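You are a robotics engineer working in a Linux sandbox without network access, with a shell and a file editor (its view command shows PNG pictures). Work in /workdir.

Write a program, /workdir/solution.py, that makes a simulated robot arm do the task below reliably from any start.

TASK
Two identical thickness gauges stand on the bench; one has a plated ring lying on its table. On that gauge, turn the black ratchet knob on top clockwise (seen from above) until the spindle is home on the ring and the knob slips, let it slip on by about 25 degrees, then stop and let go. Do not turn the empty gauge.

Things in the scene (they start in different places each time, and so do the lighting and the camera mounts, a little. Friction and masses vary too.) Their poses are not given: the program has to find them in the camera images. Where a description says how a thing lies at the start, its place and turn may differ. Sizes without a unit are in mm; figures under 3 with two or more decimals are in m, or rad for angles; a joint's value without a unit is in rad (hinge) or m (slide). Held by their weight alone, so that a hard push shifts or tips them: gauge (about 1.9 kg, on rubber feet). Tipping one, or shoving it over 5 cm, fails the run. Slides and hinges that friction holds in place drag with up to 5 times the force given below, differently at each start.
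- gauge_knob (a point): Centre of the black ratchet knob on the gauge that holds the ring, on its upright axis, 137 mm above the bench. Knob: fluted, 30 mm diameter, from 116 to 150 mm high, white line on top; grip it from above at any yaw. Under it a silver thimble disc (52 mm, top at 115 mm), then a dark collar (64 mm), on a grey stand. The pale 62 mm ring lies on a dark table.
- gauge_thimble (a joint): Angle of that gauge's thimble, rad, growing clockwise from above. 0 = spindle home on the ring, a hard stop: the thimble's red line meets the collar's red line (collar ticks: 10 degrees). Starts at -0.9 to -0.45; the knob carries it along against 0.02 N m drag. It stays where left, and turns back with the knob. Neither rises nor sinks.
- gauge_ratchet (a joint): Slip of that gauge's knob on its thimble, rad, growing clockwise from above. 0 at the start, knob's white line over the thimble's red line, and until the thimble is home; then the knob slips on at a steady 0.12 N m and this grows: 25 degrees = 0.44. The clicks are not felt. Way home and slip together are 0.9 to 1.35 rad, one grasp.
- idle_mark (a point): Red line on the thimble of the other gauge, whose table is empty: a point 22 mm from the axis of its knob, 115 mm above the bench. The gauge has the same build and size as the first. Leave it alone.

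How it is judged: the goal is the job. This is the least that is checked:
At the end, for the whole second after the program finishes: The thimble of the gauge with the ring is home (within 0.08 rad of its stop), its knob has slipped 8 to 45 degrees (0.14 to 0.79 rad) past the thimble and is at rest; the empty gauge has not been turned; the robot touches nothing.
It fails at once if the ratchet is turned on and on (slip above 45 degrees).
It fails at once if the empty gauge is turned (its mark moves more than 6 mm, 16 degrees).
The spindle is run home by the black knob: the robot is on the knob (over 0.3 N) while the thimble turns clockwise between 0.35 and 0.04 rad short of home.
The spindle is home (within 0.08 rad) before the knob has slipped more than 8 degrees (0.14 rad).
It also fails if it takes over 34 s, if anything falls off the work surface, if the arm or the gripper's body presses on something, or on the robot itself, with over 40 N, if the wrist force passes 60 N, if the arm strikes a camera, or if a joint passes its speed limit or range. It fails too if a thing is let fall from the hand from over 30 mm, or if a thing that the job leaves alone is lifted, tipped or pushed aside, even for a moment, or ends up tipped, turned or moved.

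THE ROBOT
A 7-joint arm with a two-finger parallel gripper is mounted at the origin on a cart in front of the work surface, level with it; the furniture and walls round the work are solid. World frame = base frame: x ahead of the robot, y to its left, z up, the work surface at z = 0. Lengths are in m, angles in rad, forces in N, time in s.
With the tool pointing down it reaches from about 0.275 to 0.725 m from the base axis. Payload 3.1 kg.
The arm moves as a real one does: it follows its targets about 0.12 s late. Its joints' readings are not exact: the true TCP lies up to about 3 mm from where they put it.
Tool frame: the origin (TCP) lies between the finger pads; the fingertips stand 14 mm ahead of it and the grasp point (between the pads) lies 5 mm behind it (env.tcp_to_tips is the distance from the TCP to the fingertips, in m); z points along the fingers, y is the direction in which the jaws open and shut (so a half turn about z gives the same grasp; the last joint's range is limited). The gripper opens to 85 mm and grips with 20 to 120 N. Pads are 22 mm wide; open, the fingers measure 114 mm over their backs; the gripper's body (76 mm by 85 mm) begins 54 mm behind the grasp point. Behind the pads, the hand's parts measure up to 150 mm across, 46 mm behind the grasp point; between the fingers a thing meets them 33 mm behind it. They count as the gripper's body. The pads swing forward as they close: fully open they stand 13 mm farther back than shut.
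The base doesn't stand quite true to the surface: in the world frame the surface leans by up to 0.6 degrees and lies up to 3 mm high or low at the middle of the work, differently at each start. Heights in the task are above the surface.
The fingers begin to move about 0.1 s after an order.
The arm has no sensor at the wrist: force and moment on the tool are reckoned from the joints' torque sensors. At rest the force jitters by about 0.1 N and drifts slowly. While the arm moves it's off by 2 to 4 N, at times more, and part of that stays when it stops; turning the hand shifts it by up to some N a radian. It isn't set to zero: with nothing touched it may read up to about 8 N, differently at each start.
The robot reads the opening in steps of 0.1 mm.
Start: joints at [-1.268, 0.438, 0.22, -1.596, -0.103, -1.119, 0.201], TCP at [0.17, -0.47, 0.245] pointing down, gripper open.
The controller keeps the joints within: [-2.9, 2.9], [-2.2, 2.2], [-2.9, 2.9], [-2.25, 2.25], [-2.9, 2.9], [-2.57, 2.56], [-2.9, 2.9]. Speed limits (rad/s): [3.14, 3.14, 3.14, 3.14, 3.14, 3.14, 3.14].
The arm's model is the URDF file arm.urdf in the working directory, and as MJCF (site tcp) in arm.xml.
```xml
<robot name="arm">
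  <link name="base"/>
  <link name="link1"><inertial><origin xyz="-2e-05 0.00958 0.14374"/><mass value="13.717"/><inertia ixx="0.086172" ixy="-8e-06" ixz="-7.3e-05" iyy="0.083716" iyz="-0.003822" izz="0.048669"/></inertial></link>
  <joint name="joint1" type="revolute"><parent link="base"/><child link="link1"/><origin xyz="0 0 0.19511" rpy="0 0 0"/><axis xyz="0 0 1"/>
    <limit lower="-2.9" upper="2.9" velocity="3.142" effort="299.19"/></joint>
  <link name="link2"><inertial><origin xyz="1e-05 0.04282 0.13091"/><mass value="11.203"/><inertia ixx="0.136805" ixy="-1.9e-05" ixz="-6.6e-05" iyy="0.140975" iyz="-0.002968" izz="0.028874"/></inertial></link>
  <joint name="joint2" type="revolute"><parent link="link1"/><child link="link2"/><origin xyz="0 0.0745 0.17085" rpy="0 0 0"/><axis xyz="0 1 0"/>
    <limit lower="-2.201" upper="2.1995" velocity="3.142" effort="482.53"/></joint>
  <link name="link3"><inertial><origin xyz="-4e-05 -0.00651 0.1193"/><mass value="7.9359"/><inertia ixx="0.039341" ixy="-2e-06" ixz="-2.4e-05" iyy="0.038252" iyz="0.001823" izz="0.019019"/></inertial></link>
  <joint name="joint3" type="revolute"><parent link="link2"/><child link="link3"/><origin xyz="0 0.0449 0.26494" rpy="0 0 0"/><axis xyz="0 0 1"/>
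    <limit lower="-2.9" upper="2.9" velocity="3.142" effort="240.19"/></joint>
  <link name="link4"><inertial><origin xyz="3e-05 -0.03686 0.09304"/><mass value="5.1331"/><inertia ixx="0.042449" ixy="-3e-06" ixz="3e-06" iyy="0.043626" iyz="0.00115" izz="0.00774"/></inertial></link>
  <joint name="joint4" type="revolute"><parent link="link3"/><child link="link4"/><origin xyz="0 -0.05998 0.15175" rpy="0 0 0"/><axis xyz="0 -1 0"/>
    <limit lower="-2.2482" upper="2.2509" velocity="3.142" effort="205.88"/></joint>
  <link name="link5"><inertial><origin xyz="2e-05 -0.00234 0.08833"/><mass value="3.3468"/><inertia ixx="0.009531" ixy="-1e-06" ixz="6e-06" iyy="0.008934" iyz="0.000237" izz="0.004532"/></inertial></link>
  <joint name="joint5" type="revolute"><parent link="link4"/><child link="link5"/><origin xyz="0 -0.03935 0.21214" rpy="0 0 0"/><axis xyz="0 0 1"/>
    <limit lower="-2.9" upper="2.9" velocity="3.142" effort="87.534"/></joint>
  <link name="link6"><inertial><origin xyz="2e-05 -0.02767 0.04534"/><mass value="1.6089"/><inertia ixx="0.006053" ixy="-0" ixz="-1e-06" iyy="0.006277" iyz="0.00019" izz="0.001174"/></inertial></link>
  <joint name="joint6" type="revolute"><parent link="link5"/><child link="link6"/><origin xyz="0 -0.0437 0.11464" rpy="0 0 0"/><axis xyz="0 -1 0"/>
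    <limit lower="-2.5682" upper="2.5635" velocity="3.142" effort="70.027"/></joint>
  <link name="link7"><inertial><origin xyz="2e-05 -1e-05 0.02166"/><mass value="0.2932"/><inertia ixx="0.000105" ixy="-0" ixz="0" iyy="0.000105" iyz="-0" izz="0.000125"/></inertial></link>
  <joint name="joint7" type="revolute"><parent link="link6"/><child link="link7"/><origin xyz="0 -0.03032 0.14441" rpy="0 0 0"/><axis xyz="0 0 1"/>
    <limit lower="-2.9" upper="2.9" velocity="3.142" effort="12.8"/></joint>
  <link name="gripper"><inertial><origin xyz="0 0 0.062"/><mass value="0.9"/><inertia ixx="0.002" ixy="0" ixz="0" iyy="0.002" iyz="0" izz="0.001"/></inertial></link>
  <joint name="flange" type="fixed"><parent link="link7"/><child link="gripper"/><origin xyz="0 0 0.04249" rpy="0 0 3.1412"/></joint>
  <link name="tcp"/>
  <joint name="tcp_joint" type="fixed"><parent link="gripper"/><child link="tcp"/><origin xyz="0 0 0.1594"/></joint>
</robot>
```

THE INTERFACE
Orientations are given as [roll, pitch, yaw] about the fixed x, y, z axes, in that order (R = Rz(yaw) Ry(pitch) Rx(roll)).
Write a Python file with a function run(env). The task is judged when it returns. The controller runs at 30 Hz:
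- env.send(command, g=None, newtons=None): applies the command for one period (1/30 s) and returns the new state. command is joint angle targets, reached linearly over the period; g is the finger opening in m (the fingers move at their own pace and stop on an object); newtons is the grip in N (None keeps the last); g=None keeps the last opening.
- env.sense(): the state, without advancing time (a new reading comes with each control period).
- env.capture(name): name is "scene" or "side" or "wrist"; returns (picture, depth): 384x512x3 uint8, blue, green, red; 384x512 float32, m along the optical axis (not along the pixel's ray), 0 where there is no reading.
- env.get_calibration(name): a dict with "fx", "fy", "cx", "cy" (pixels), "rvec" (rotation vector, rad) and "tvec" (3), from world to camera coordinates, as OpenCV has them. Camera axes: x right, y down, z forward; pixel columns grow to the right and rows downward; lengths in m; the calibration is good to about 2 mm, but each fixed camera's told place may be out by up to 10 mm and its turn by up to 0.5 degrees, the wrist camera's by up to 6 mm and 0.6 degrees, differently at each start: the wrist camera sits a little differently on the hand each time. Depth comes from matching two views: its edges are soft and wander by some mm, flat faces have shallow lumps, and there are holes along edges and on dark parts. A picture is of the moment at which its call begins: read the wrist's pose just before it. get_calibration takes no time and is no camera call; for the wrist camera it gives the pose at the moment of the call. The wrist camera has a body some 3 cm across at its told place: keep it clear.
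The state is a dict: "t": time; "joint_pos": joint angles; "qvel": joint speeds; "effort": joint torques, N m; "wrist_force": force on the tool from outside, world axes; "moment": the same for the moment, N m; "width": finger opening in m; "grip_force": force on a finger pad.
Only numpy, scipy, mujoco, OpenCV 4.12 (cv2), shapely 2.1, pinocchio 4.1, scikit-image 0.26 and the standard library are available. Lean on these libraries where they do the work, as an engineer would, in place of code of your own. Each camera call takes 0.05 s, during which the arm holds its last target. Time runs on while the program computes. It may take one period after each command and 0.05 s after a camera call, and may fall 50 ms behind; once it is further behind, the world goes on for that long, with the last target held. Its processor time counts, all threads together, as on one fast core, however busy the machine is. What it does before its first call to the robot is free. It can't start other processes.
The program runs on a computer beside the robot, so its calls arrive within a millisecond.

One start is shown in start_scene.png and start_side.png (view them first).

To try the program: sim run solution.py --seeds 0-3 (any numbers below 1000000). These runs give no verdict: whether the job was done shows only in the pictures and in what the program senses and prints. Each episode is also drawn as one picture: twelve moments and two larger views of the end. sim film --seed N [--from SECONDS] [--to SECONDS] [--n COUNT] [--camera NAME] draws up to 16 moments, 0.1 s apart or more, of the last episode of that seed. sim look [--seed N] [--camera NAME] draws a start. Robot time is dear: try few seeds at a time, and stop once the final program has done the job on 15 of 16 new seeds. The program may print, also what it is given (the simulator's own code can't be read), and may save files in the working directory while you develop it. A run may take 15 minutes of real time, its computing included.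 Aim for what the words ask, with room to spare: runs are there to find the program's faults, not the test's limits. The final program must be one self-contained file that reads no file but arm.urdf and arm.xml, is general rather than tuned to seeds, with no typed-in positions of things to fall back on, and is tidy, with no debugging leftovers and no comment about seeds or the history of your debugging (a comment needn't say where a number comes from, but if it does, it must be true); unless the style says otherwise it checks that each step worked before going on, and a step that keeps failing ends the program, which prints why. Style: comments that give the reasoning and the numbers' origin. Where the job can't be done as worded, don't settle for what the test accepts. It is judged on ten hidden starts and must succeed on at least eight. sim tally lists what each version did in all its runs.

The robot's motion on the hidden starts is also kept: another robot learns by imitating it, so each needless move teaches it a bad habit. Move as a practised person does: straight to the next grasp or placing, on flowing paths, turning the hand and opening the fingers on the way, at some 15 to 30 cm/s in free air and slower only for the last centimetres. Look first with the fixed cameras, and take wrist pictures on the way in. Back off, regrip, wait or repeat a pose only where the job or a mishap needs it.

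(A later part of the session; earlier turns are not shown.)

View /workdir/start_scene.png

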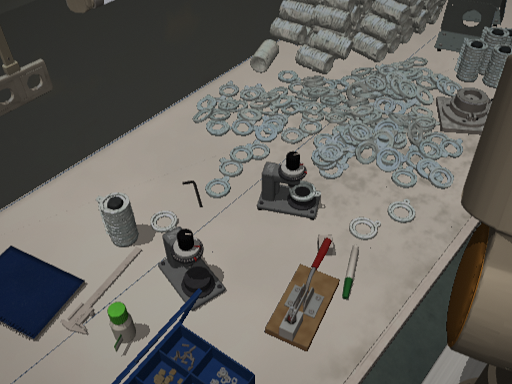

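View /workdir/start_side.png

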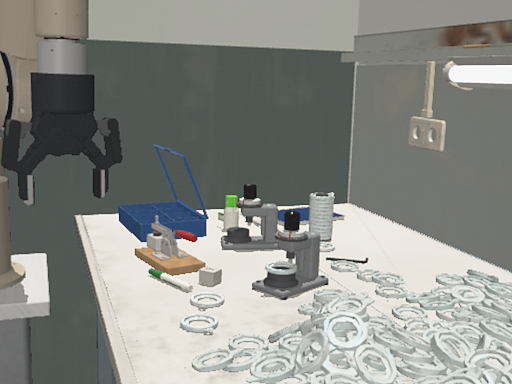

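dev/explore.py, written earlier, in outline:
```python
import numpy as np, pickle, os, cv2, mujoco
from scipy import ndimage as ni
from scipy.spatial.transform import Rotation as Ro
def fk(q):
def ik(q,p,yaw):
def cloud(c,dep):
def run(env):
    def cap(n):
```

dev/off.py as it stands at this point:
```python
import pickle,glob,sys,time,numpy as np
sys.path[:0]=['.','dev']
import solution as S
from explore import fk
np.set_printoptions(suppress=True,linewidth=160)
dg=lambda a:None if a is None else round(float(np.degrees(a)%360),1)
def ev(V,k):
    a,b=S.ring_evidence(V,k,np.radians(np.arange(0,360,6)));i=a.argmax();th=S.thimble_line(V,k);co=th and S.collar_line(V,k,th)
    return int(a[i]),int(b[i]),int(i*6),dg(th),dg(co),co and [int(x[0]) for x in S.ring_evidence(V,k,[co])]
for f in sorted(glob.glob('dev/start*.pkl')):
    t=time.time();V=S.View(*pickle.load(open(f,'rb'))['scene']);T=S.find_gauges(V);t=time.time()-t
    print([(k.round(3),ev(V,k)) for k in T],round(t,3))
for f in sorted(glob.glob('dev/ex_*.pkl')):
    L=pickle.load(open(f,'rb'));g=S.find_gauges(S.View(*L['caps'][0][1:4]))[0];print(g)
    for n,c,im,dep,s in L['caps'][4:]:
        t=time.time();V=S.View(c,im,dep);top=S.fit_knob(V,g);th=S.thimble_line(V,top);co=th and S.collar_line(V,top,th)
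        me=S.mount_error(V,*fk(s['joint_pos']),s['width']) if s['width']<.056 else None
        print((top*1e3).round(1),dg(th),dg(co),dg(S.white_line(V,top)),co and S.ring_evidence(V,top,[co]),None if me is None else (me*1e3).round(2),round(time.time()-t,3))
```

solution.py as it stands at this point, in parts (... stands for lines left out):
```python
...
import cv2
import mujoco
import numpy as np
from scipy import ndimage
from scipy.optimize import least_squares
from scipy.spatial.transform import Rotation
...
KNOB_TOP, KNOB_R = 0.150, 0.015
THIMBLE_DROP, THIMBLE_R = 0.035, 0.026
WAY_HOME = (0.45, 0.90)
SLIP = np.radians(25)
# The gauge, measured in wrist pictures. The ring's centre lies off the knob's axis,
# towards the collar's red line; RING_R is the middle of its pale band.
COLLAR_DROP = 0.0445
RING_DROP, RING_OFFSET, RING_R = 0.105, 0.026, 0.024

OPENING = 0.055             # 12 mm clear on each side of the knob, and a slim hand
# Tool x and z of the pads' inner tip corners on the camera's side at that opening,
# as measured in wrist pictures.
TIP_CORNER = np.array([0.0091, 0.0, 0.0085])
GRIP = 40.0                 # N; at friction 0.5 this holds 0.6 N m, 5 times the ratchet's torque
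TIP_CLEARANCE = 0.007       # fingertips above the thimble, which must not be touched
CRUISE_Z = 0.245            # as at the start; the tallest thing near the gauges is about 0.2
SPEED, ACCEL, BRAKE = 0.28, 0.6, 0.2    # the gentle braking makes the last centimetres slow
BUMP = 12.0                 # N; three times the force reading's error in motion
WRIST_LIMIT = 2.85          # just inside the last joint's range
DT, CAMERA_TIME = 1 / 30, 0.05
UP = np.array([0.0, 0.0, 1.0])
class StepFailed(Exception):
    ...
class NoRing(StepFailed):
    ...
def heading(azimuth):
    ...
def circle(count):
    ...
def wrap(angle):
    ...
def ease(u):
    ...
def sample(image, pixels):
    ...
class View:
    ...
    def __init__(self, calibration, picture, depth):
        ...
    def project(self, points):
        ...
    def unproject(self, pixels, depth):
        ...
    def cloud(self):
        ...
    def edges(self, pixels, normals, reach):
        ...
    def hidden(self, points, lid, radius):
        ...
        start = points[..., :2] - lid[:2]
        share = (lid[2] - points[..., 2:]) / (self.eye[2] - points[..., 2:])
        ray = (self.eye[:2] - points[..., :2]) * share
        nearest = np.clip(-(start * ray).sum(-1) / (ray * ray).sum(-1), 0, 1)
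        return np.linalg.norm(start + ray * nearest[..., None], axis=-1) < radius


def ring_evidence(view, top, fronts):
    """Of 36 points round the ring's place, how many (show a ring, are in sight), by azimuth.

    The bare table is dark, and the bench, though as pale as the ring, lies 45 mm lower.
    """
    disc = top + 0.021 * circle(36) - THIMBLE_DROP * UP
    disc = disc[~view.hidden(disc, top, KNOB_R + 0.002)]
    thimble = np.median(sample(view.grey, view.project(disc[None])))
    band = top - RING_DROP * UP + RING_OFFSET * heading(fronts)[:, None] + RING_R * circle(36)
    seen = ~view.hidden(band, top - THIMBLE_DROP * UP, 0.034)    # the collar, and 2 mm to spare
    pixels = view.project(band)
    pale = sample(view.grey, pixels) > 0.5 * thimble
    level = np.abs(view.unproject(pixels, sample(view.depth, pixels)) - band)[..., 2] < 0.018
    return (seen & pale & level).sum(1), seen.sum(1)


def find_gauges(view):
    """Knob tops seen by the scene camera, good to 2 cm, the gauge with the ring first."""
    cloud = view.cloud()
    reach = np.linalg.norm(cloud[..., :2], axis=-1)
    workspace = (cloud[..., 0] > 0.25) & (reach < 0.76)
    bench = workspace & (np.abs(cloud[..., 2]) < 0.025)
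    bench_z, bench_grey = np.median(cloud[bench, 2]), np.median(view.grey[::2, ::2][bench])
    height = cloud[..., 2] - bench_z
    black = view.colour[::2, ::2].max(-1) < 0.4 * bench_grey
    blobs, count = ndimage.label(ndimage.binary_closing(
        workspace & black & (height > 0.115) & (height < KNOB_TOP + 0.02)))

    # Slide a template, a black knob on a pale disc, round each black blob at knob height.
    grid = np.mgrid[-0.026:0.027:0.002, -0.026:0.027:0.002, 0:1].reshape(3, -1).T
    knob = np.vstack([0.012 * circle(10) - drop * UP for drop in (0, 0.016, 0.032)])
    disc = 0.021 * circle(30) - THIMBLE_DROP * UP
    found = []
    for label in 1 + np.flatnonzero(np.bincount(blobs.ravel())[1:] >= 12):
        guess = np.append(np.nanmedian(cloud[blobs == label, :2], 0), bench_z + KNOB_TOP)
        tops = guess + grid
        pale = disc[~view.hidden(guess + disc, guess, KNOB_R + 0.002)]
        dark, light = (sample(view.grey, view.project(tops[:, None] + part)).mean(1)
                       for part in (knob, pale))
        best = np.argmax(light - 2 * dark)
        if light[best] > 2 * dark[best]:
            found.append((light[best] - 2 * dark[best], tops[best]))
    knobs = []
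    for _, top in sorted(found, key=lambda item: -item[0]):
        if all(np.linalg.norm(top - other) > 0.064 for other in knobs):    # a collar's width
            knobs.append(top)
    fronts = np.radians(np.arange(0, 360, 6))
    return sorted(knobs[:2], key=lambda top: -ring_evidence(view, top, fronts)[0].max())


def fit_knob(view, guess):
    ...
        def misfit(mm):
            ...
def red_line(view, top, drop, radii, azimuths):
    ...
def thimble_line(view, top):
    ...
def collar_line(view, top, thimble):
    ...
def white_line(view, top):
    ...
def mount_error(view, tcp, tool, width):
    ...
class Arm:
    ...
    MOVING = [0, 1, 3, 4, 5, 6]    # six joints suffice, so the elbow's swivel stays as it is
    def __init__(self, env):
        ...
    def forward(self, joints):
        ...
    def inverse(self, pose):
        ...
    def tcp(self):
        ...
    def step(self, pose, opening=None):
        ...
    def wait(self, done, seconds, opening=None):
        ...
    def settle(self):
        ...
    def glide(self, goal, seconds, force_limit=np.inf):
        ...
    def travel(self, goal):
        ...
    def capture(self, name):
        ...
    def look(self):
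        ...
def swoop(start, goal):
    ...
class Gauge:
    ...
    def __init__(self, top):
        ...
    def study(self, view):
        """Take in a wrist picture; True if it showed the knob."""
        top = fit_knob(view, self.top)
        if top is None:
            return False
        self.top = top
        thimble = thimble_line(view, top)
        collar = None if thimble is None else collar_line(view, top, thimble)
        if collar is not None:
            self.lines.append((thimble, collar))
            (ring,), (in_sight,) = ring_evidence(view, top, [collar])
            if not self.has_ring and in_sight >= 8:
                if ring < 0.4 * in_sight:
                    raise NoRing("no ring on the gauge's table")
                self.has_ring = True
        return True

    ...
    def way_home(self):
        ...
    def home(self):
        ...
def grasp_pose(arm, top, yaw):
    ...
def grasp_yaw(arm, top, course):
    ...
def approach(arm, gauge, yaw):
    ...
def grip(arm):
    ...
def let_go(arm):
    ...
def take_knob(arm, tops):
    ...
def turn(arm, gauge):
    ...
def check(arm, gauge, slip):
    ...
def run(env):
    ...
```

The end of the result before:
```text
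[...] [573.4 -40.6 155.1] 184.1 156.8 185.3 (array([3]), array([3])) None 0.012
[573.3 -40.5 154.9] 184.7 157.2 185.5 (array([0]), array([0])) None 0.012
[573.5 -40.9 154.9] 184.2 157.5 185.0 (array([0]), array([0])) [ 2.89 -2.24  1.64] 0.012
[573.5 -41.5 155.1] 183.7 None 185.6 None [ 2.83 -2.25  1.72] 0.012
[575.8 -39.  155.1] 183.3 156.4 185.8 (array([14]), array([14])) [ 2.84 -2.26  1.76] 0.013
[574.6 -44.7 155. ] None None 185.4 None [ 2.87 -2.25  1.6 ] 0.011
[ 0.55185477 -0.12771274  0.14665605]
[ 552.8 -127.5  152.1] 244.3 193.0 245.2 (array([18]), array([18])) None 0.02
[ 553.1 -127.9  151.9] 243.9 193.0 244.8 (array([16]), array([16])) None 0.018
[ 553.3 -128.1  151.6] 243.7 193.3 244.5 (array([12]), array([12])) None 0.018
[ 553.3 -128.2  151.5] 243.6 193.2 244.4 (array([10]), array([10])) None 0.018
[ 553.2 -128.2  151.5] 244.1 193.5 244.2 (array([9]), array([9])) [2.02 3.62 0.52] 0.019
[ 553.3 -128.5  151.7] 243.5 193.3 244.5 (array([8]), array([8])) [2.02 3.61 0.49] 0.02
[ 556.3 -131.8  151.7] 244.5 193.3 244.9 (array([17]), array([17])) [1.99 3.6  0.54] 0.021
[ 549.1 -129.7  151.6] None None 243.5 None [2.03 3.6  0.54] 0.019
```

```bash
cd /workdir; python3 - <<'E'
s=open('solution.py').read()
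a=s.index('def ring_evidence');b=s.index('def find_gauges')
s=s[:a]+'''def ring_band(view, top, front):
    """(Grey, height above a ring's top) of the points in sight where a ring would lie."""
    band = top - RING_DROP * UP + RING_OFFSET * heading(front) + RING_R * circle(36)
    seen = ~view.hidden(band, top - THIMBLE_DROP * UP, 0.034)    # the collar, and 2 mm to spare
    pixels = view.project(band[None])
    height = (view.unproject(pixels, sample(view.depth, pixels)) - band)[0, :, 2]
    return sample(view.grey, pixels)[0, seen], height[seen]


def ring_paleness(view, top):
    """How much pale lies at a ring's place, whichever way the gauge faces.

    The bare table is dark, and the bench, though as pale as a ring, lies 45 mm lower.
    """
    bands = (ring_band(view, top, front) for front in np.radians(np.arange(0, 360, 8)))
    return max(grey[np.abs(height) < 0.018].sum() for grey, height in bands)


'''+s[b:]
s=s.replace('''    fronts = np.radians(np.arange(0, 360, 6))
''','').replace("-ring_evidence(view, top, fronts)[0].max())","-ring_paleness(view, top))")
s=s.replace('''            (ring,), (in_sight,) = ring_evidence(view, top, [collar])
            if not self.has_ring and in_sight >= 8:
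                if ring < 0.4 * in_sight:
''','''            _, height = ring_band(view, top, collar)
            if not self.has_ring and len(height) >= 8:
                if np.median(height) < -RING_THICKNESS / 2:
''')
s=s.replace("RING_DROP, RING_OFFSET, RING_R = 0.105, 0.026, 0.024","RING_DROP, RING_THICKNESS, RING_OFFSET, RING_R = 0.105, 0.008, 0.026, 0.024")
open('solution.py','w').write(s)
s=open('dev/off.py').read()
a=s.index('def ev');b=s.index("for f in sorted(glob.glob('dev/start")
s=s[:a]+"ev=lambda V,k:int(S.ring_paleness(V,k))\n"+s[b:]
s=s.replace("S.ring_evidence(V,top,[co])","(np.sort(S.ring_band(V,top,co)[1])[::3]*1e3).round(1),co and (V.unproject((px:=V.project(top-.112*S.UP+.03*S.heading(co))[None,None]),S.sample(V.depth,px))[0,0,2]-top[2]+.15).round(4)")
open('dev/off.py','w').write(s)
E
python3 dev/off.py
cat > dev/rec.py <<'E'
import pickle,numpy as np
class Rec:
    def __init__(s,e):s.e=e;s.tcp_to_tips=e.tcp_to_tips;s.L={'caps':[],'log':[]}
    def sense(s):return s.e.sense()
    def get_calibration(s,n):s.c=s.e.get_calibration(n);return s.c
    def capture(s,n):
        st=s.e.sense();r=s.e.capture(n);s.L['caps'].append((n,s.c,*r,st));return r
    def send(s,q,g=None,n=None):
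        r=s.e.send(q,g,n);s.L['log'].append((np.array(q),r));return r
G={'__name__':'sol'};exec(open('/workdir/solution.py').read(),G)
def run(env):
    r=Rec(env)
    try:G['run'](r)
    finally:
        r.get_calibration('scene');r.capture('scene')
        pickle.dump(r.L,open('/workdir/dev/run_%d.pkl'%int(abs(r.c['tvec'][0])*1e6),'wb'));print(int(abs(r.c['tvec'][0])*1e6))
E
sim run dev/rec.py --seeds 3-4
```

```text
[(array([ 0.551, -0.128,  0.147]), 2679), (array([0.624, 0.167, 0.147]), 754)] 0.039
[(array([ 0.591, -0.136,  0.153]), 2831), (array([0.618, 0.1  , 0.153]), 891)] 0.028
[(array([0.567, 0.103, 0.142]), 3274), (array([ 0.588, -0.105,  0.142]), 809)] 0.027
[(array([ 0.562, -0.043,  0.156]), 3100), (array([ 0.584, -0.226,  0.156]), 762)] 0.029
[(array([ 0.546, -0.208,  0.152]), 2869), (array([0.58 , 0.095, 0.152]), 1044)] 0.031
[(array([0.636, 0.12 , 0.158]), 3216), (array([ 0.533, -0.132,  0.158]), 1139)] 0.031
[0.56624301 0.10336998 0.14231332]
[568.3  98.7 150.4] 189.4 155.4 193.4 [-0.5 -0.1  0.2  0.5  0.7] 0.0396 None 0.019
[568.6  98.3 150.7] 189.9 155.7 192.3 [-0.1  0.3  1.1  2.2] 0.1064 None 0.017
[568.5  97.9 150.9] 190.8 156.6 191.2 [] 0.1368 None 0.017
[568.4  97.1 150.8] 190.2 156.6 191.5 [] 0.1731 None 0.016
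[568.4  97.2 150.8] 190.4 156.4 192.1 [] 0.1497 [ 3.92 -1.42 -0.5 ] 0.019
[568.6  97.3 150.9] 191.5 None 192.0 None None [ 3.91 -1.4  -0.47] 0.018
[572.1  99.8 150.8] 189.9 155.4 191.0 [-1.1 -0.5 -0.   0.3  1.3] 0.1056 [ 3.94 -1.41 -0.55] 0.021
[569.3  93.1 151. ] None None 191.7 None None [ 3.92 -1.4  -0.54] 0.02
[ 0.56178443 -0.04400375  0.15602775]
[572.7 -39.4 156.4] 183.6 156.7 185.5 [-0.8 -0.3  0.1  0.3  2. ] 0.0392 None 0.017
[573.1 -40.1 155.7] 183.8 156.9 185.0 [-0.6 -0.3  0.5  1.3] 0.1047 None 0.016
[573.4 -40.6 155.1] 184.1 156.8 185.3 [-0.2] 0.1153 None 0.016
[573.3 -40.5 154.9] 184.7 157.2 185.5 [] 0.1873 None 0.017
[573.5 -40.9 154.9] 184.2 157.5 185.0 [] 0.2618 [ 2.89 -2.24  1.64] 0.018
[573.5 -41.5 155.1] 183.7 None 185.6 None None [ 2.83 -2.25  1.72] 0.02
[575.8 -39.  155.1] 183.3 156.4 185.8 [-1.2 -0.2  0.2  0.7  1.7] 0.1044 [ 2.84 -2.26  1.76] 0.022
[574.6 -44.7 155. ] None None 185.4 None None [ 2.87 -2.25  1.6 ] 0.019
[ 0.55185477 -0.12771274  0.14665605]
[ 552.8 -127.5  152.1] 244.3 193.0 245.2 [-0.8 -0.6 -0.2 -0.2  0.3  0.5] 0.0397 None 0.019
[ 553.1 -127.9  151.9] 243.9 193.0 244.8 [-1.  -0.5 -0.3 -0.3  0.2  0.6] 0.0427 None 0.016
[ 553.3 -128.1  151.6] 243.7 193.3 244.5 [-1.2 -0.5 -0.   0.6] 0.1145 None 0.016
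[ 553.3 -128.2  151.5] 243.6 193.2 244.4 [-1.2 -0.4  0.   1.3] 0.1161 None 0.018
[ 553.2 -128.2  151.5] 244.1 193.5 244.2 [-1.3 -0.3  0.4] 0.1146 [2.02 3.62 0.52] 0.019
[ 553.3 -128.5  151.7] 243.5 193.3 244.5 [-1.4 -0.5 -0.2] 0.115 [2.02 3.61 0.49] 0.021
[ 556.3 -131.8  151.7] 244.5 193.3 244.9 [-1.5 -1.1 -0.8 -0.6 -0.2  0.8] 0.0396 [1.99 3.6  0.54] 0.023
[ 549.1 -129.7  151.6] None None 243.5 None None [2.03 3.6  0.54] 0.021
seed 3: ran (7.68 s)
  peaks (forces smoothed over 0.04 s; joint_speed as a share of its limit): {'wrist_N': 11.58, 'joint_speed': 0.42}
  printed:
    Way home 48.6 deg, slip 22.3 deg, knob 0.2 mm from where it was.
    The thimble's line is -0.4 deg from the collar's.
    Done.
    388260
seed 4: ran (8.18 s)
  peaks (forces smoothed over 0.04 s; joint_speed as a share of its limit): {'wrist_N': 7.14, 'joint_speed': 0.4}
  printed:
    Way home 36.3 deg, slip 20.5 deg, knob 0.4 mm from where it was.
    The thimble's line is -0.7 deg from the collar's.
    Done.
    398831
seed 3 drawn, picture: /workdir/pics/film_11_3.png
seed 4 drawn, picture: /workdir/pics/film_11_4.png
2 run
```

View /workdir/pics/film_11_3.png

```bash
cd /workdir; cat > dev/an.py <<'E'
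import pickle,sys,cv2,numpy as np
sys.path[:0]=['.','dev']
from explore import fk
np.set_printoptions(suppress=True,linewidth=200)
rows=[]
for k in sys.argv[2:]:
    L=pickle.load(open(f'dev/run_{k}.pkl','rb'));lp=None
    for i,(q,s) in enumerate(L['log']):
        p=fk(s['joint_pos'])[0];v=np.linalg.norm(fk(s['joint_pos']+1e-3*s['qvel'])[0]-p)*1e3
        if sys.argv[1]=='1' and k==sys.argv[2] and (i%3==0 or 55<i<85):print(round(s['t'],2),(p*1e3).round(1),'v',round(v,2),'q7',q[6].round(3),s['joint_pos'][6].round(3),s['wrist_force'].round(1),s['moment'][2].round(2),round(s['width'],4),round(s['grip_force'],1))
    print([round(c[4]['t'],2) for c in L['caps']])
    ims=[c[2] for c in L['caps'][1:7]];rows+= [np.hstack(ims[:3]),np.hstack(ims[3:])]
cv2.imwrite('dev/z.png',np.vstack(rows))
E
python3 dev/an.py 1 388260 398831
```

View /workdir/dev/z.png

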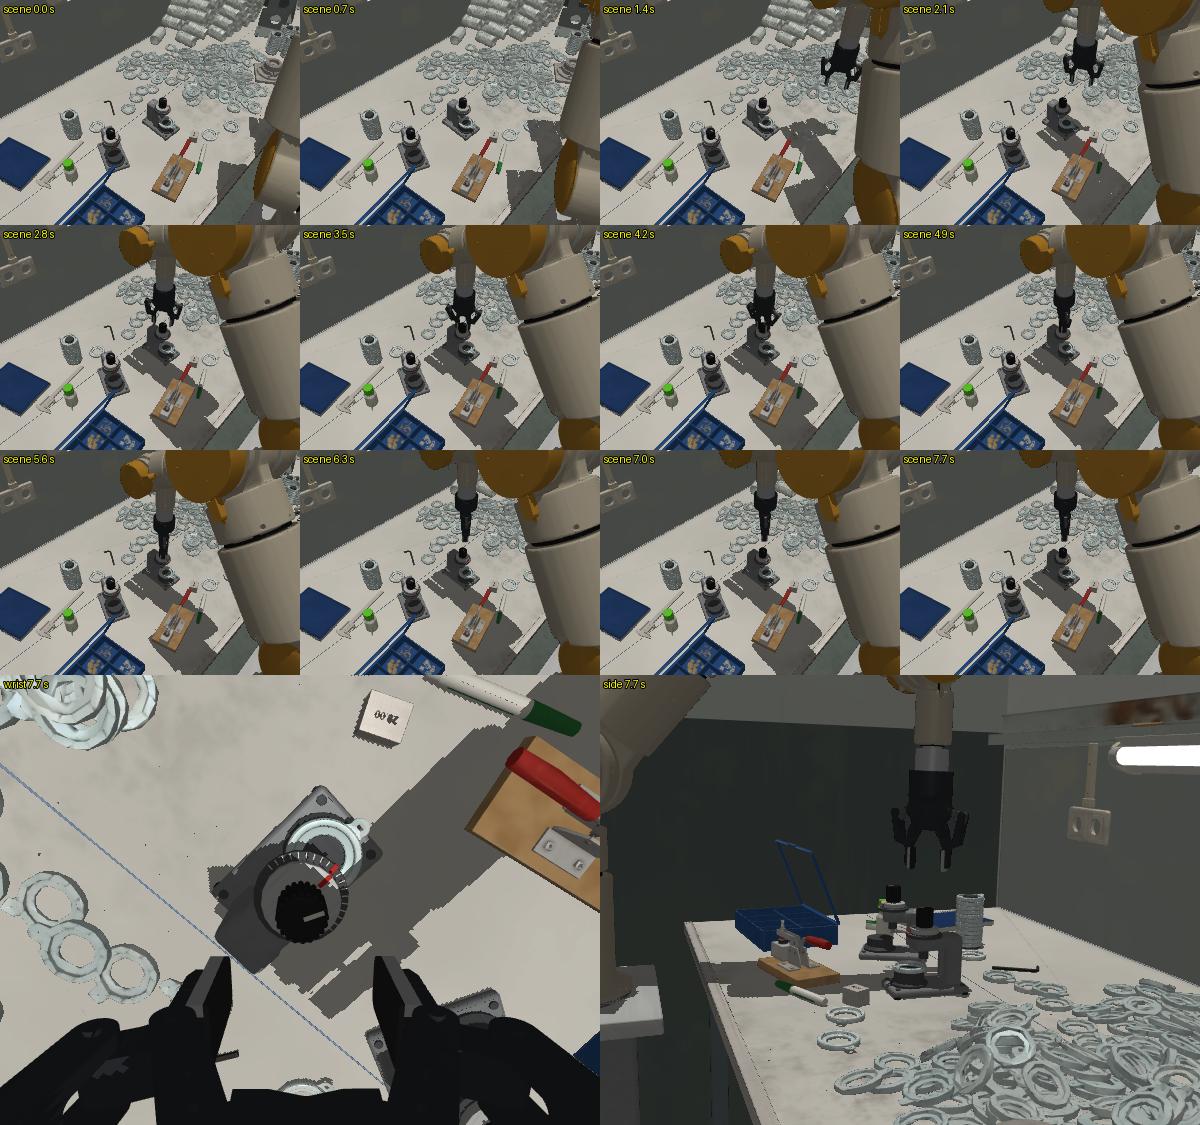

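```text
0.08 [ 169.2 -466.5  239.8] v 0.01 q7 0.205 0.201 [0.5 0.4 1.5] 0.03 0.0854 0.0
0.18 [ 169.1 -465.8  237.6] v 0.07 q7 0.214 0.203 [ 0.1 -0.4  1.4] 0.01 0.082 0.0
0.28 [ 170.  -461.1  235.3] v 0.07 q7 0.236 0.214 [-1.   0.7  1.2] 0.02 0.0686 0.0
0.38 [ 179.  -456.6  237.7] v 0.13 q7 0.269 0.235 [-0.  -0.4  0.4] 0.03 0.0555 0.0
0.48 [ 192.4 -447.5  239.4] v 0.19 q7 0.314 0.266 [ 0.2 -1.   0.8] 0.03 0.055 0.0
0.58 [ 209.5 -434.2  239.9] v 0.25 q7 0.368 0.31 [-0.5 -1.1  0.8] 0.01 0.055 0.0
0.68 [ 231.  -417.5  240.3] v 0.28 q7 0.42 0.36 [ 0.7 -1.  -0.1] 0.03 0.055 0.0
0.78 [ 253.1 -400.3  240.7] v 0.28 q7 0.47 0.412 [ 0.1  0.2 -0.4] 0.01 0.055 0.0
0.88 [ 275.3 -383.   241.1] v 0.28 q7 0.518 0.462 [ 0.4 -0.9 -0.3] 0.01 0.055 0.0
0.98 [ 297.4 -365.8  241.3] v 0.28 q7 0.563 0.51 [ 0.9 -0.1  0.1] 0.03 0.055 0.0
1.08 [ 318.5 -347.5  241.3] v 0.28 q7 0.607 0.556 [-0.7 -0.2 -0.3] -0.02 0.055 0.0
1.18 [ 341.6 -330.7  243.2] v 0.29 q7 0.649 0.6 [-0.2 -0.9  0.2] -0.02 0.055 0.0
1.28 [ 363.9 -313.   243.8] v 0.29 q7 0.69 0.643 [ 0.2 -0.  -0. ] 0.01 0.055 0.0
1.38 [ 386.1 -294.9  243.8] v 0.28 q7 0.73 0.684 [ 1.  -0.4  0.6] 0.04 0.055 0.0
1.48 [ 408.  -277.7  244. ] v 0.28 q7 0.769 0.724 [ 0.5 -0.5 -0.7] 0.02 0.055 0.0
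1.58 [ 430.  -260.3  244.2] v 0.28 q7 0.809 0.763 [-0.8  0.6  0.9] -0.01 0.055 0.0
1.68 [ 451.9 -243.   244.4] v 0.28 q7 0.848 0.803 [-0.5  0.4 -0.1] -0.02 0.055 0.0
1.78 [ 473.9 -225.7  244.6] v 0.28 q7 0.888 0.842 [ 0.3 -0.5  0. ] 0.01 0.055 0.0
1.88 [ 495.8 -208.3  244.8] v 0.28 q7 0.925 0.882 [ 0.4 -0.3 -0.9] 0.02 0.055 0.0
2.0 [ 521.8 -188.3  244.6] v 0.3 q7 0.965 0.926 [ 2.2 -0.7  1. ] 0.03 0.055 0.0
2.03 [ 528.4 -182.3  243.7] v 0.22 q7 0.975 0.936 [ 2.3  2.3 -1.3] 0.03 0.055 0.0
2.07 [ 533.5 -178.3  243.2] v 0.19 q7 0.984 0.947 [-0.2  0.4 -0.8] 0.04 0.055 0.0
2.1 [ 539.3 -174.8  242.7] v 0.22 q7 0.993 0.958 [-0.6 -1.8  0.4] -0.01 0.055 0.0
2.13 [ 545.4 -170.2  241.2] v 0.25 q7 1.0 0.969 [-0.7 -1.9  0.3] -0.02 0.055 0.0
2.17 [ 551.8 -164.8  239. ] v 0.26 q7 1.007 0.978 [-0.2 -0.1  0.8] -0.03 0.055 0.0
2.2 [ 557.9 -160.2  236.7] v 0.22 q7 1.018 0.987 [-0.   1.8 -0. ] -0.01 0.055 0.0
2.28 [ 571.4 -152.   228.3] v 0.21 q7 1.026 1.006 [ 1.7 -0.5  1.6] -0.02 0.055 0.0
2.32 [ 574.3 -148.6  223.7] v 0.17 q7 1.03 1.012 [ 0.8  0.8 -0.8] -0.01 0.055 0.0
2.35 [ 576.5 -146.6  219.8] v 0.14 q7 1.034 1.017 [-0.8  1.2  0.1] 0.0 0.055 0.0
2.38 [ 579.5 -145.3  215.9] v 0.17 q7 1.037 1.022 [ 0.2 -0.7  1.8] 0.01 0.055 0.0
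2.42 [ 582.6 -143.9  210.9] v 0.19 q7 1.039 1.027 [ 1.  -0.9  0.9] 0.03 0.055 0.0
2.45 [ 585.1 -142.2  205.2] v 0.19 q7 1.042 1.031 [ 1.3  0.1 -1.1] 0.03 0.055 0.0
2.48 [ 587.2 -140.8  199.7] v 0.17 q7 1.043 1.034 [ 0.6 -0.2 -1.6] 0.0 0.055 0.0
2.52 [ 589.1 -140.2  194.9] v 0.15 q7 1.045 1.037 [ 0.2  0.6 -0.4] 0.03 0.055 0.0
2.55 [ 591.4 -140.3  190.5] v 0.14 q7 1.046 1.04 [0.9 0.1 0.5] 0.02 0.055 0.0
2.58 [ 593.  -140.7  186.4] v 0.13 q7 1.047 1.042 [1.  0.5 0.4] 0.03 0.055 0.0
2.62 [ 593.9 -140.9  182.1] v 0.13 q7 1.049 1.043 [0.3 0.6 0.7] -0.0 0.055 0.0
2.7 [ 593.8 -140.8  170.4] v 0.14 q7 1.051 1.047 [ 0.1 -0.6 -1.4] -0.02 0.055 0.0
2.73 [ 593.  -140.3  166.3] v 0.11 q7 1.051 1.048 [-0.3  0.1 -1.5] 0.01 0.055 0.0
2.77 [ 592.8 -140.1  163. ] v 0.09 q7 1.052 1.049 [-0.3  0.1 -0.4] 0.02 0.055 0.0
2.8 [ 593.3 -140.3  160.2] v 0.09 q7 1.053 1.05 [ 0.5 -0.9  0.8] 0.0 0.055 0.0
2.83 [ 593.7 -140.5  157.2] v 0.09 q7 1.054 1.051 [ 0.8 -0.8  1. ] 0.03 0.055 0.0
2.87 [ 593.7 -140.4  154.1] v 0.09 q7 1.054 1.052 [ 1.  -0.6  0.8] 0.03 0.055 0.0
2.9 [ 593.6 -140.2  151.2] v 0.08 q7 1.055 1.053 [ 1.  -0.8  0.6] 0.04 0.055 0.0
2.93 [ 593.5 -140.1  148.6] v 0.08 q7 1.055 1.053 [ 0.7 -0.4  0.1] 0.03 0.055 0.0
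2.97 [ 593.5 -140.   146.2] v 0.07 q7 1.055 1.054 [ 1.  -0.1 -0.3] 0.04 0.055 0.0
3.0 [ 593.5 -140.   144. ] v 0.06 q7 1.056 1.054 [ 0.8 -0.4 -0.3] 0.03 0.055 0.0
3.03 [ 593.5 -140.   142.1] v 0.05 q7 1.056 1.055 [ 1.2 -0.2 -0.6] 0.06 0.055 0.0
3.13 [ 593.7 -139.9  137.9] v 0.03 q7 1.057 1.056 [ 1.  -0.6 -0.2] 0.04 0.055 0.0
3.23 [ 593.7 -139.9  136. ] v 0.01 q7 1.057 1.056 [ 1.  -0.6  0.1] 0.04 0.055 0.0
3.33 [ 593.7 -140.7  135.8] v 0.01 q7 1.057 1.057 [ 0.7 -0.8  0.1] 0.03 0.0514 0.0
3.43 [ 593.6 -141.3  135.8] v 0.0 q7 1.057 1.057 [ 0.5 -0.7 -0. ] 0.02 0.0367 0.0
3.53 [ 592.8 -142.   136.1] v 0.01 q7 1.057 1.056 [-4.6  0.9  6.3] 0.07 0.0288 40.0
3.63 [ 592.9 -142.   136. ] v 0.0 q7 1.061 1.057 [-4.8  0.6 10.1] 0.05 0.0288 40.5
3.73 [ 592.9 -142.   136. ] v 0.0 q7 1.079 1.062 [-5.1  0.6 10.1] 0.08 0.0288 40.4
3.83 [ 592.9 -142.   136. ] v 0.0 q7 1.117 1.079 [-5.1  1.   9.5] 0.08 0.0288 40.4
3.93 [ 592.9 -142.   136. ] v 0.0 q7 1.177 1.115 [-4.8  1.2  9.1] 0.09 0.0288 40.4
4.03 [ 592.9 -142.   136. ] v 0.0 q7 1.26 1.172 [-5.   1.8  9.2] 0.08 0.0288 40.4
4.13 [ 592.8 -142.   136. ] v 0.0 q7 1.363 1.251 [-5.3  0.9  9.8] 0.06 0.0288 40.4
4.23 [ 592.8 -142.   136. ] v 0.0 q7 1.481 1.35 [-5.1  1.3  9.9] 0.08 0.0288 40.4
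4.33 [ 592.8 -141.9  136. ] v 0.0 q7 1.61 1.466 [-6.1  0.4  9.4] 0.05 0.0288 40.4
4.43 [ 592.8 -141.9  136. ] v 0.0 q7 1.744 1.592 [-5.8  0.7 10.1] 0.06 0.0288 40.4
4.53 [ 592.8 -141.9  136. ] v 0.0 q7 1.875 1.724 [-5.6  0.4  9.7] 0.08 0.0288 40.4
4.63 [ 592.8 -141.9  136. ] v 0.0 q7 1.998 1.854 [-4.8  2.3 10.2] 0.08 0.0288 40.4
4.73 [ 592.8 -141.9  136. ] v 0.0 q7 2.106 1.974 [-5.5  1.4  9.8] 0.48 0.0288 40.4
4.83 [ 592.8 -141.9  136. ] v 0.0 q7 2.196 2.084 [-5.5  2.6 10.8] 0.46 0.0288 40.4
4.93 [ 592.8 -141.8  136. ] v 0.0 q7 2.264 2.175 [-5.2  1.1  9.6] 0.51 0.0288 40.4
5.03 [ 592.9 -141.8  136. ] v 0.0 q7 2.309 2.246 [-5.   0.8  9. ] 0.51 0.0288 40.4
5.13 [ 592.9 -141.8  136. ] v 0.0 q7 2.333 2.295 [-4.3  0.8  9.5] 0.54 0.0288 40.4
5.23 [ 592.8 -141.8  136. ] v 0.0 q7 2.341 2.322 [-4.5  1.5  8.9] 0.5 0.0288 40.4
5.33 [ 592.9 -141.8  136. ] v 0.0 q7 2.342 2.334 [-4.5  1.6  9.1] 0.51 0.0288 40.4
5.48 [ 592.9 -141.8  136. ] v 0.0 q7 2.342 2.338 [-4.5  1.3  9.2] 0.51 0.0288 40.4
5.58 [ 593.2 -141.8  135.5] v 0.01 q7 2.342 2.342 [ 0.5 -0.1 -1. ] 0.04 0.042 0.0
5.68 [ 593.5 -141.8  135.8] v 0.01 q7 2.341 2.342 [ 1.4 -0.4 -0.5] 0.06 0.0547 0.0
5.78 [ 593.4 -141.8  135.8] v 0.01 q7 2.338 2.342 [ 3.  -0.6 -0.4] 0.06 0.055 0.0
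5.88 [ 588.3 -141.8  139.8] v 0.13 q7 2.332 2.34 [ 0.2 -0.4 -4.4] 0.06 0.055 0.0
5.98 [ 590.1 -143.   160.1] v 0.24 q7 2.325 2.334 [ 1.5 -0.6  0.1] 0.05 0.055 0.0
6.08 [ 591.2 -144.3  184.4] v 0.24 q7 2.32 2.328 [ 1.2  0.  -0.2] 0.03 0.055 0.0
6.18 [ 592.1 -145.4  205.8] v 0.18 q7 2.317 2.323 [ 1.3 -0.5  1.4] 0.04 0.055 0.0
6.28 [ 592.6 -146.2  218.8] v 0.08 q7 2.317 2.32 [ 1.4 -1.7  2. ] 0.08 0.055 0.0
[0.0, 1.92, 2.2, 2.62, 5.33, 6.28, 6.33]
[0.0, 2.68, 2.97, 3.38, 5.83, 6.78, 6.83]
```

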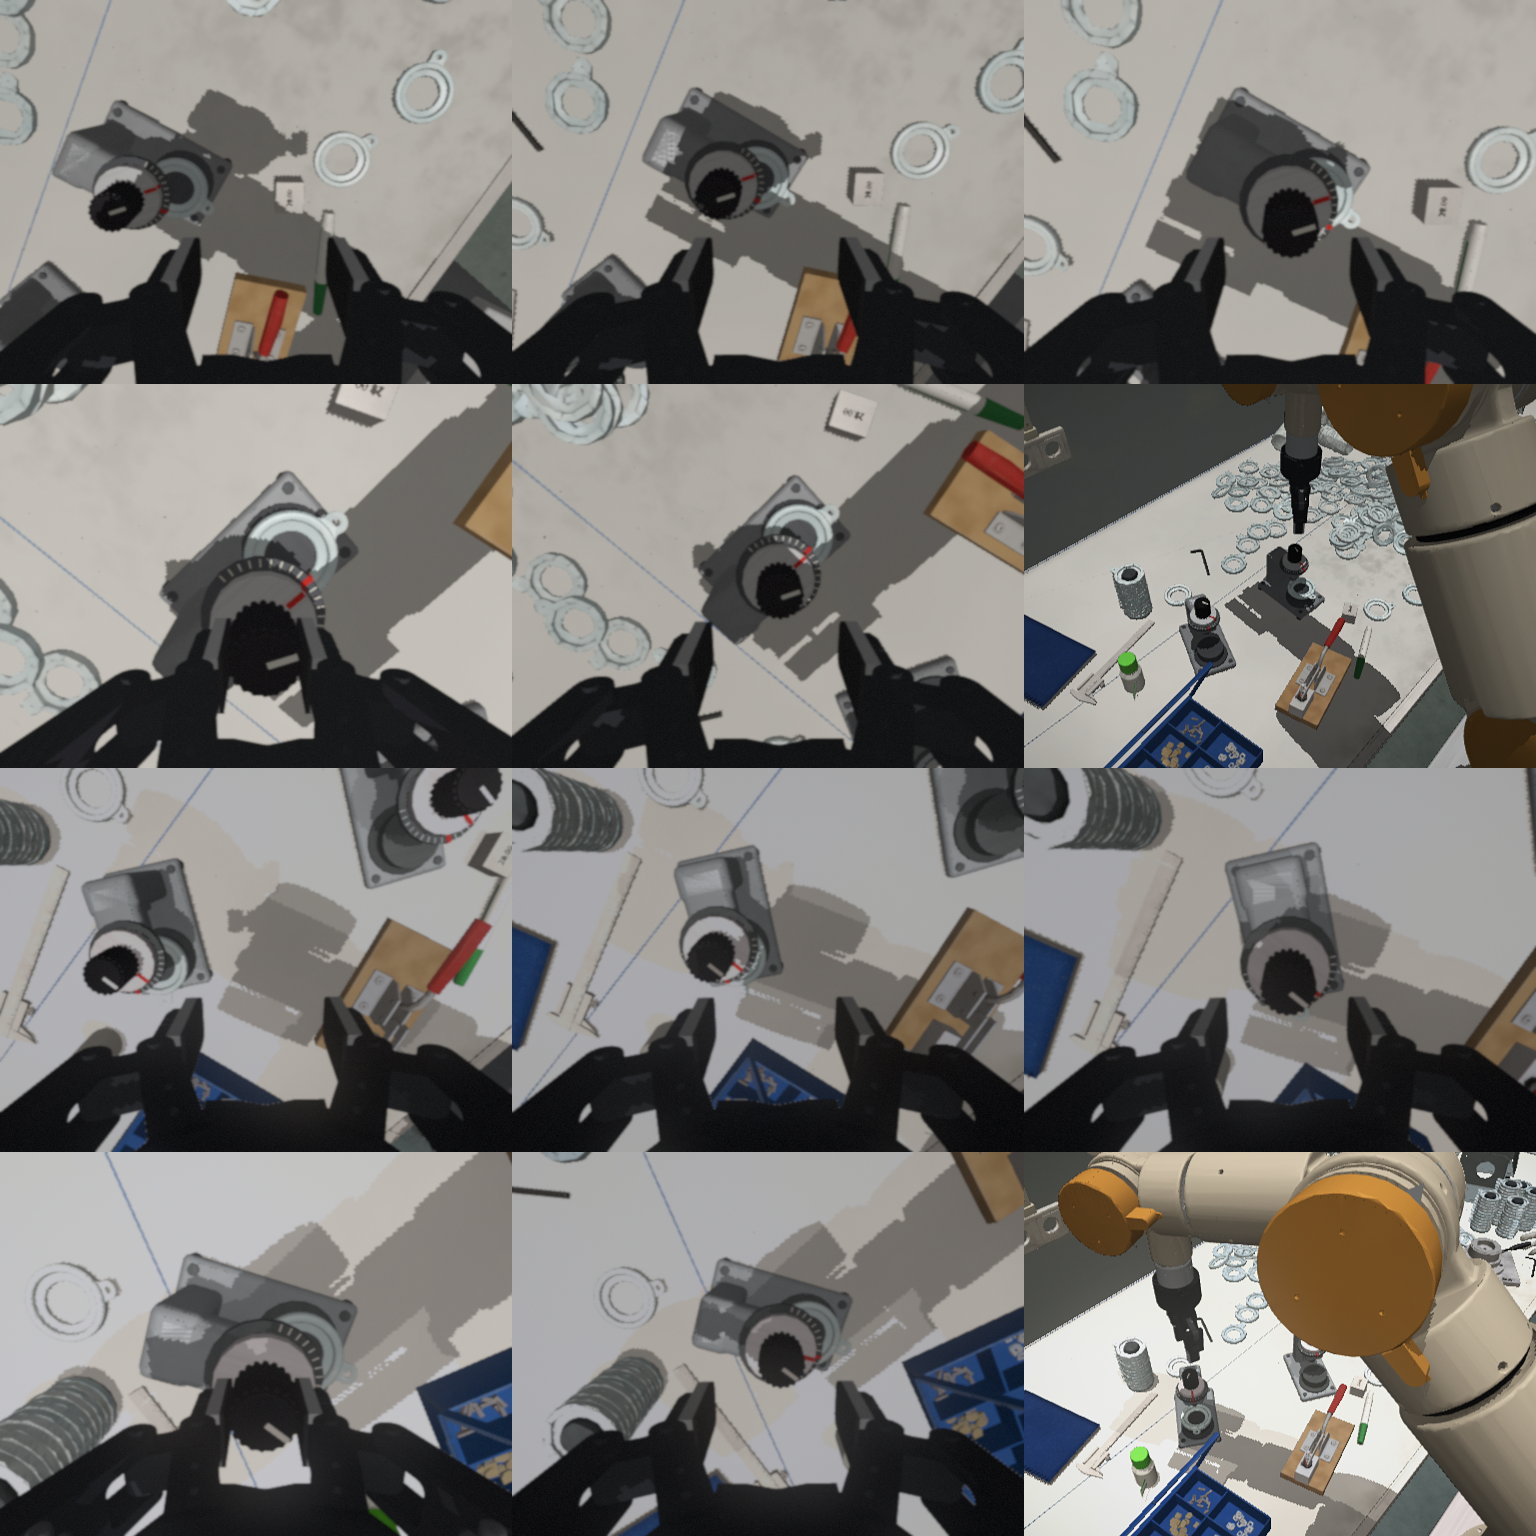

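```bash
cd /workdir; cat > dev/an2.py <<'E'
import pickle,sys,cv2,numpy as np
sys.path[:0]=['.','dev']
from explore import fk
import solution as S
np.set_printoptions(suppress=True,linewidth=200)
for k in sys.argv[1:]:
    L=pickle.load(open(f'dev/run_{k}.pkl','rb'));t3=L['caps'][3][4]['t']
    for i,(q,s) in enumerate(L['log']):
        if t3<s['t']<t3+1.4 and i%2:print(round(s['t'],2),((s['joint_pos']-q)*1e3).round(1),((fk(s['joint_pos'])[0]-fk(q)[0])*1e3).round(1),s['wrist_force'].round(1),s['moment'][2].round(2),round(s['width'],4))
    print([round(float(s['moment'][2]),2) for q,s in L['log'] if s['grip_force']>30])
    g=S.find_gauges(S.View(*L['caps'][0][1:4]))[0]
    for n,c,im,dep,s in L['caps'][1:6]:
        V=S.View(c,im,dep);p,R=fk(s['joint_pos']);me=S.mount_error(V,p,R,s['width']) if s['width']>.05 else None
        if me is not None:m=me
        V.eye+=R@m
        if s['width']>.05:g=S.fit_knob(V,g)
        th=S.thimble_line(V,g);print(None if me is None else (me*1e3).round(2),(g*1e3).round(1),[a and round(float(np.degrees(a)%360),1) for a in(th,th and S.collar_line(V,g,th),S.white_line(V,g))])
E
python3 dev/an2.py 388260 398831
```

```text
2.73 [  1.5 -13.1   0.6  13.3   5.4 -26.2  -3.5] [-0.   1.2 11.5] [-0.3  0.1 -1.5] 0.01 0.055
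2.8 [  1.9 -12.7   0.4  11.8   4.8 -23.3  -3. ] [ 0.3  1.2 10.9] [ 0.5 -0.9  0.8] 0.0 0.055
2.87 [  2.2 -11.1   0.4   9.7   3.7 -19.   -2.4] [0.6 1.3 9.3] [ 1.  -0.6  0.8] 0.03 0.055
2.93 [  2.7  -9.2   0.5   7.4   3.3 -15.6  -1.8] [0.5 1.8 7.5] [ 0.7 -0.4  0.1] 0.03 0.055
3.0 [  3.   -7.1   0.5   5.5   2.6 -12.2  -1.4] [0.4 2.  5.7] [ 0.8 -0.4 -0.3] 0.03 0.055
3.07 [ 3.1 -5.   0.5  3.9  1.9 -8.7 -1. ] [0.4 2.1 4. ] [ 0.8  0.  -0.2] 0.04 0.055
3.13 [ 3.2 -2.9  0.5  2.5  1.2 -5.3 -0.7] [0.5 2.2 2.4] [ 1.  -0.6 -0.2] 0.04 0.055
3.2 [ 3.2 -1.1  0.5  1.1  0.5 -2.3 -0.3] [0.5 2.2 0.9] [ 1.2 -0.4  0.1] 0.05 0.055
3.27 [ 2.9 -0.4  0.6  0.4  0.2 -0.8 -0.1] [0.5 2.  0.3] [ 1.1 -0.5  0.1] 0.04 0.055
3.33 [ 2.  -0.4  0.5  0.4  0.1 -0.3 -0. ] [0.6 1.4 0.3] [ 0.7 -0.8  0.1] 0.03 0.0514
3.4 [ 1.3 -0.4  0.4  0.4 -0.1 -0.1 -0. ] [0.5 0.9 0.4] [ 0.6 -0.8 -0. ] 0.01 0.0418
3.47 [ 0.8 -0.4  0.5  0.4 -0.1 -0.2  0. ] [0.4 0.6 0.3] [ 1.  -0.3  1.7] 0.02 0.0318
3.53 [ 0.1 -1.   0.1  0.1 -0.  -1.6 -0.2] [-0.3  0.   0.6] [-4.6  0.9  6.3] 0.07 0.0288
3.6 [ 0.3 -1.   0.1 -0.1 -0.3 -1.6 -2.1] [-0.3  0.1  0.6] [-4.7  0.2  5.9] 0.03 0.0288
3.67 [ 0.2 -0.9  0.2  0.1 -0.3 -1.6 -7.9] [-0.3  0.1  0.5] [-5.   0.8  9.8] 0.07 0.0288
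3.73 [  0.3  -0.8   0.2   0.   -0.4  -1.6 -17.5] [-0.3  0.1  0.5] [-5.1  0.6 10.1] 0.08 0.0288
3.8 [  0.2  -0.9   0.2   0.   -0.3  -1.6 -30.5] [-0.3  0.1  0.5] [-4.9  1.1  9. ] 0.08 0.0288
3.87 [  0.3  -0.9   0.2  -0.   -0.3  -1.6 -45.7] [-0.3  0.1  0.6] [-5.3  1.   8.6] 0.07 0.0288
3.93 [  0.2  -0.9   0.2   0.   -0.3  -1.6 -62.3] [-0.3  0.1  0.5] [-4.8  1.2  9.1] 0.09 0.0288
4.0 [  0.3  -0.9   0.2   0.   -0.3  -1.6 -79.4] [-0.3  0.1  0.5] [-4.4  1.7  9.3] 0.12 0.0288
[0.06, 0.07, 0.03, 0.03, 0.05, 0.07, 0.07, 0.08, 0.08, 0.08, 0.08, 0.07, 0.08, 0.09, 0.1, 0.12, 0.08, 0.07, 0.06, 0.06, 0.1, 0.08, 0.08, 0.09, 0.08, 0.05, 0.06, 0.05, 0.06, 0.07, 0.07, 0.08, 0.09, 0.11, 0.08, 0.06, 0.48, 0.48, 0.47, 0.47, 0.46, 0.48, 0.48, 0.51, 0.48, 0.49, 0.51, 0.54, 0.54, 0.54, 0.52, 0.51, 0.5, 0.49, 0.5, 0.51, 0.51, 0.51, 0.51]
[-1.19 -0.69  1.9 ] [ 592.2 -141.1  150.4] [225.6, 176.8, 226.6]
[-0.65 -0.67  2.03] [ 593.1 -141.7  149.9] [225.6, 176.9, 227.0]
[-0.83 -0.67  2.09] [ 593.1 -142.1  149.4] [225.2, 176.6, 227.1]
None [ 593.1 -142.1  149.4] [176.9, None, 154.4]
[-0.92 -0.52  2.75] [ 593.1 -142.2  148.8] [176.4, None, 154.5]
3.47 [  2.9 -13.6   0.7  15.8   4.3 -24.9  -2.7] [ 0.4  2.2 13.5] [ 0.9 -0.7  0.1] 0.02 0.055
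3.53 [  4.  -11.8   1.1  12.8   4.7 -24.2  -2.4] [-1.1  3.  11.3] [-1.1 -0.1 -0.6] 0.04 0.055
3.6 [  4.  -11.1   0.7  10.5   3.5 -19.8  -1.9] [-0.5  2.8 10.2] [ 0.1 -0.8  0.1] 0.04 0.055
3.67 [  4.5  -9.3   0.8   7.8   2.8 -16.   -1.4] [-0.7  3.1  8.2] [-0.2  0.1 -0.7] -0.02 0.055
3.73 [  5.2  -7.6   1.    5.6   2.5 -12.6  -1. ] [-1.   3.8  6.4] [-1.  -0.1 -0.2] 0.03 0.055
3.8 [ 4.2 -5.5  0.9  3.9  1.9 -9.2 -0.7] [-0.8  3.1  4.6] [-1.4  0.1 -0.3] 0.01 0.055
3.87 [ 2.6 -3.3  0.7  2.7  1.1 -6.  -0.5] [-0.5  2.   2.9] [-1.4 -0.  -0.3] 0.0 0.055
3.93 [ 1.5 -1.4  0.8  1.4  0.6 -2.8 -0.3] [-0.3  1.4  1.2] [-1.1  0.1 -0.5] 0.0 0.055
4.0 [ 0.8 -0.4  0.8  0.5  0.3 -1.  -0.1] [-0.2  1.   0.3] [-1.3 -0.  -0.6] 0.01 0.055
4.07 [ 0.5 -0.3  0.8  0.3  0.1 -0.4 -0. ] [-0.   0.8  0.2] [-1.4  0.  -0.5] 0.0 0.0514
4.13 [ 0.3 -0.4  0.8  0.4  0.  -0.1 -0. ] [0.2 0.7 0.3] [-1.2 -0.1 -0.1] 0.01 0.0418
4.2 [ 0.2 -0.3  0.8  0.3  0.  -0.1  0. ] [0.1 0.6 0.2] [-1.4 -0.2 -0.2] 0.03 0.0318
4.27 [ 0.1 -0.8  0.4  0.1  0.2 -1.  -0.2] [-0.2  0.2  0.5] [-4.7 -0.6  1.7] 0.05 0.0287
4.33 [ 0.2 -0.7  0.3  0.2  0.2 -1.  -2.5] [-0.2  0.3  0.5] [-4.5 -0.7  2.3] 0.05 0.0287
4.4 [ 0.1 -0.6  0.3  0.3  0.2 -1.1 -9.6] [-0.1  0.2  0.4] [-5.  -0.2  5.4] 0.09 0.0287
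4.47 [  0.2  -0.6   0.3   0.3   0.1  -1.1 -21.1] [-0.1  0.3  0.4] [-4.9 -0.4  5.5] 0.08 0.0287
4.53 [  0.1  -0.6   0.3   0.3   0.1  -1.1 -36.3] [-0.1  0.2  0.5] [-4.9 -0.4  4.3] 0.09 0.0287
4.6 [  0.2  -0.7   0.3   0.3   0.1  -1.1 -53.7] [-0.1  0.2  0.5] [-5.  -0.1  4.3] 0.07 0.0287
4.67 [  0.2  -0.6   0.3   0.3   0.1  -1.1 -72.2] [-0.1  0.2  0.5] [-5.  -0.1  4.5] 0.08 0.0287
4.73 [  0.2  -0.6   0.3   0.3   0.1  -1.1 -90.3] [-0.1  0.2  0.5] [-4.8 -0.1  5.1] 0.08 0.0287
[0.03, 0.05, 0.04, 0.05, 0.08, 0.09, 0.08, 0.08, 0.09, 0.09, 0.09, 0.07, 0.08, 0.08, 0.1, 0.08, 0.12, 0.14, 0.09, 0.11, 0.07, 0.06, 0.11, 0.07, 0.06, 0.1, 0.07, 0.12, 0.08, 0.1, 0.26, 0.57, 0.55, 0.56, 0.56, 0.53, 0.55, 0.54, 0.55, 0.56, 0.57, 0.58, 0.57, 0.59, 0.57, 0.59, 0.59, 0.59, 0.59, 0.59, 0.59, 0.6]
[-1.56 -0.54 -4.98] [642.7 118.2 156.2] [179.2, 143.0, 180.6]
[-1.7  -0.54 -4.98] [643.7 118.2 155.8] [179.8, 143.3, 180.7]
[-1.58 -0.54 -4.94] [644.4 117.7 155.1] [182.4, None, 180.6]
None [644.4 117.7 155.1] [None, None, 122.0]
[-1.52 -0.52 -5.08] [644.  117.5 155.4] [142.4, None, 122.7]
```

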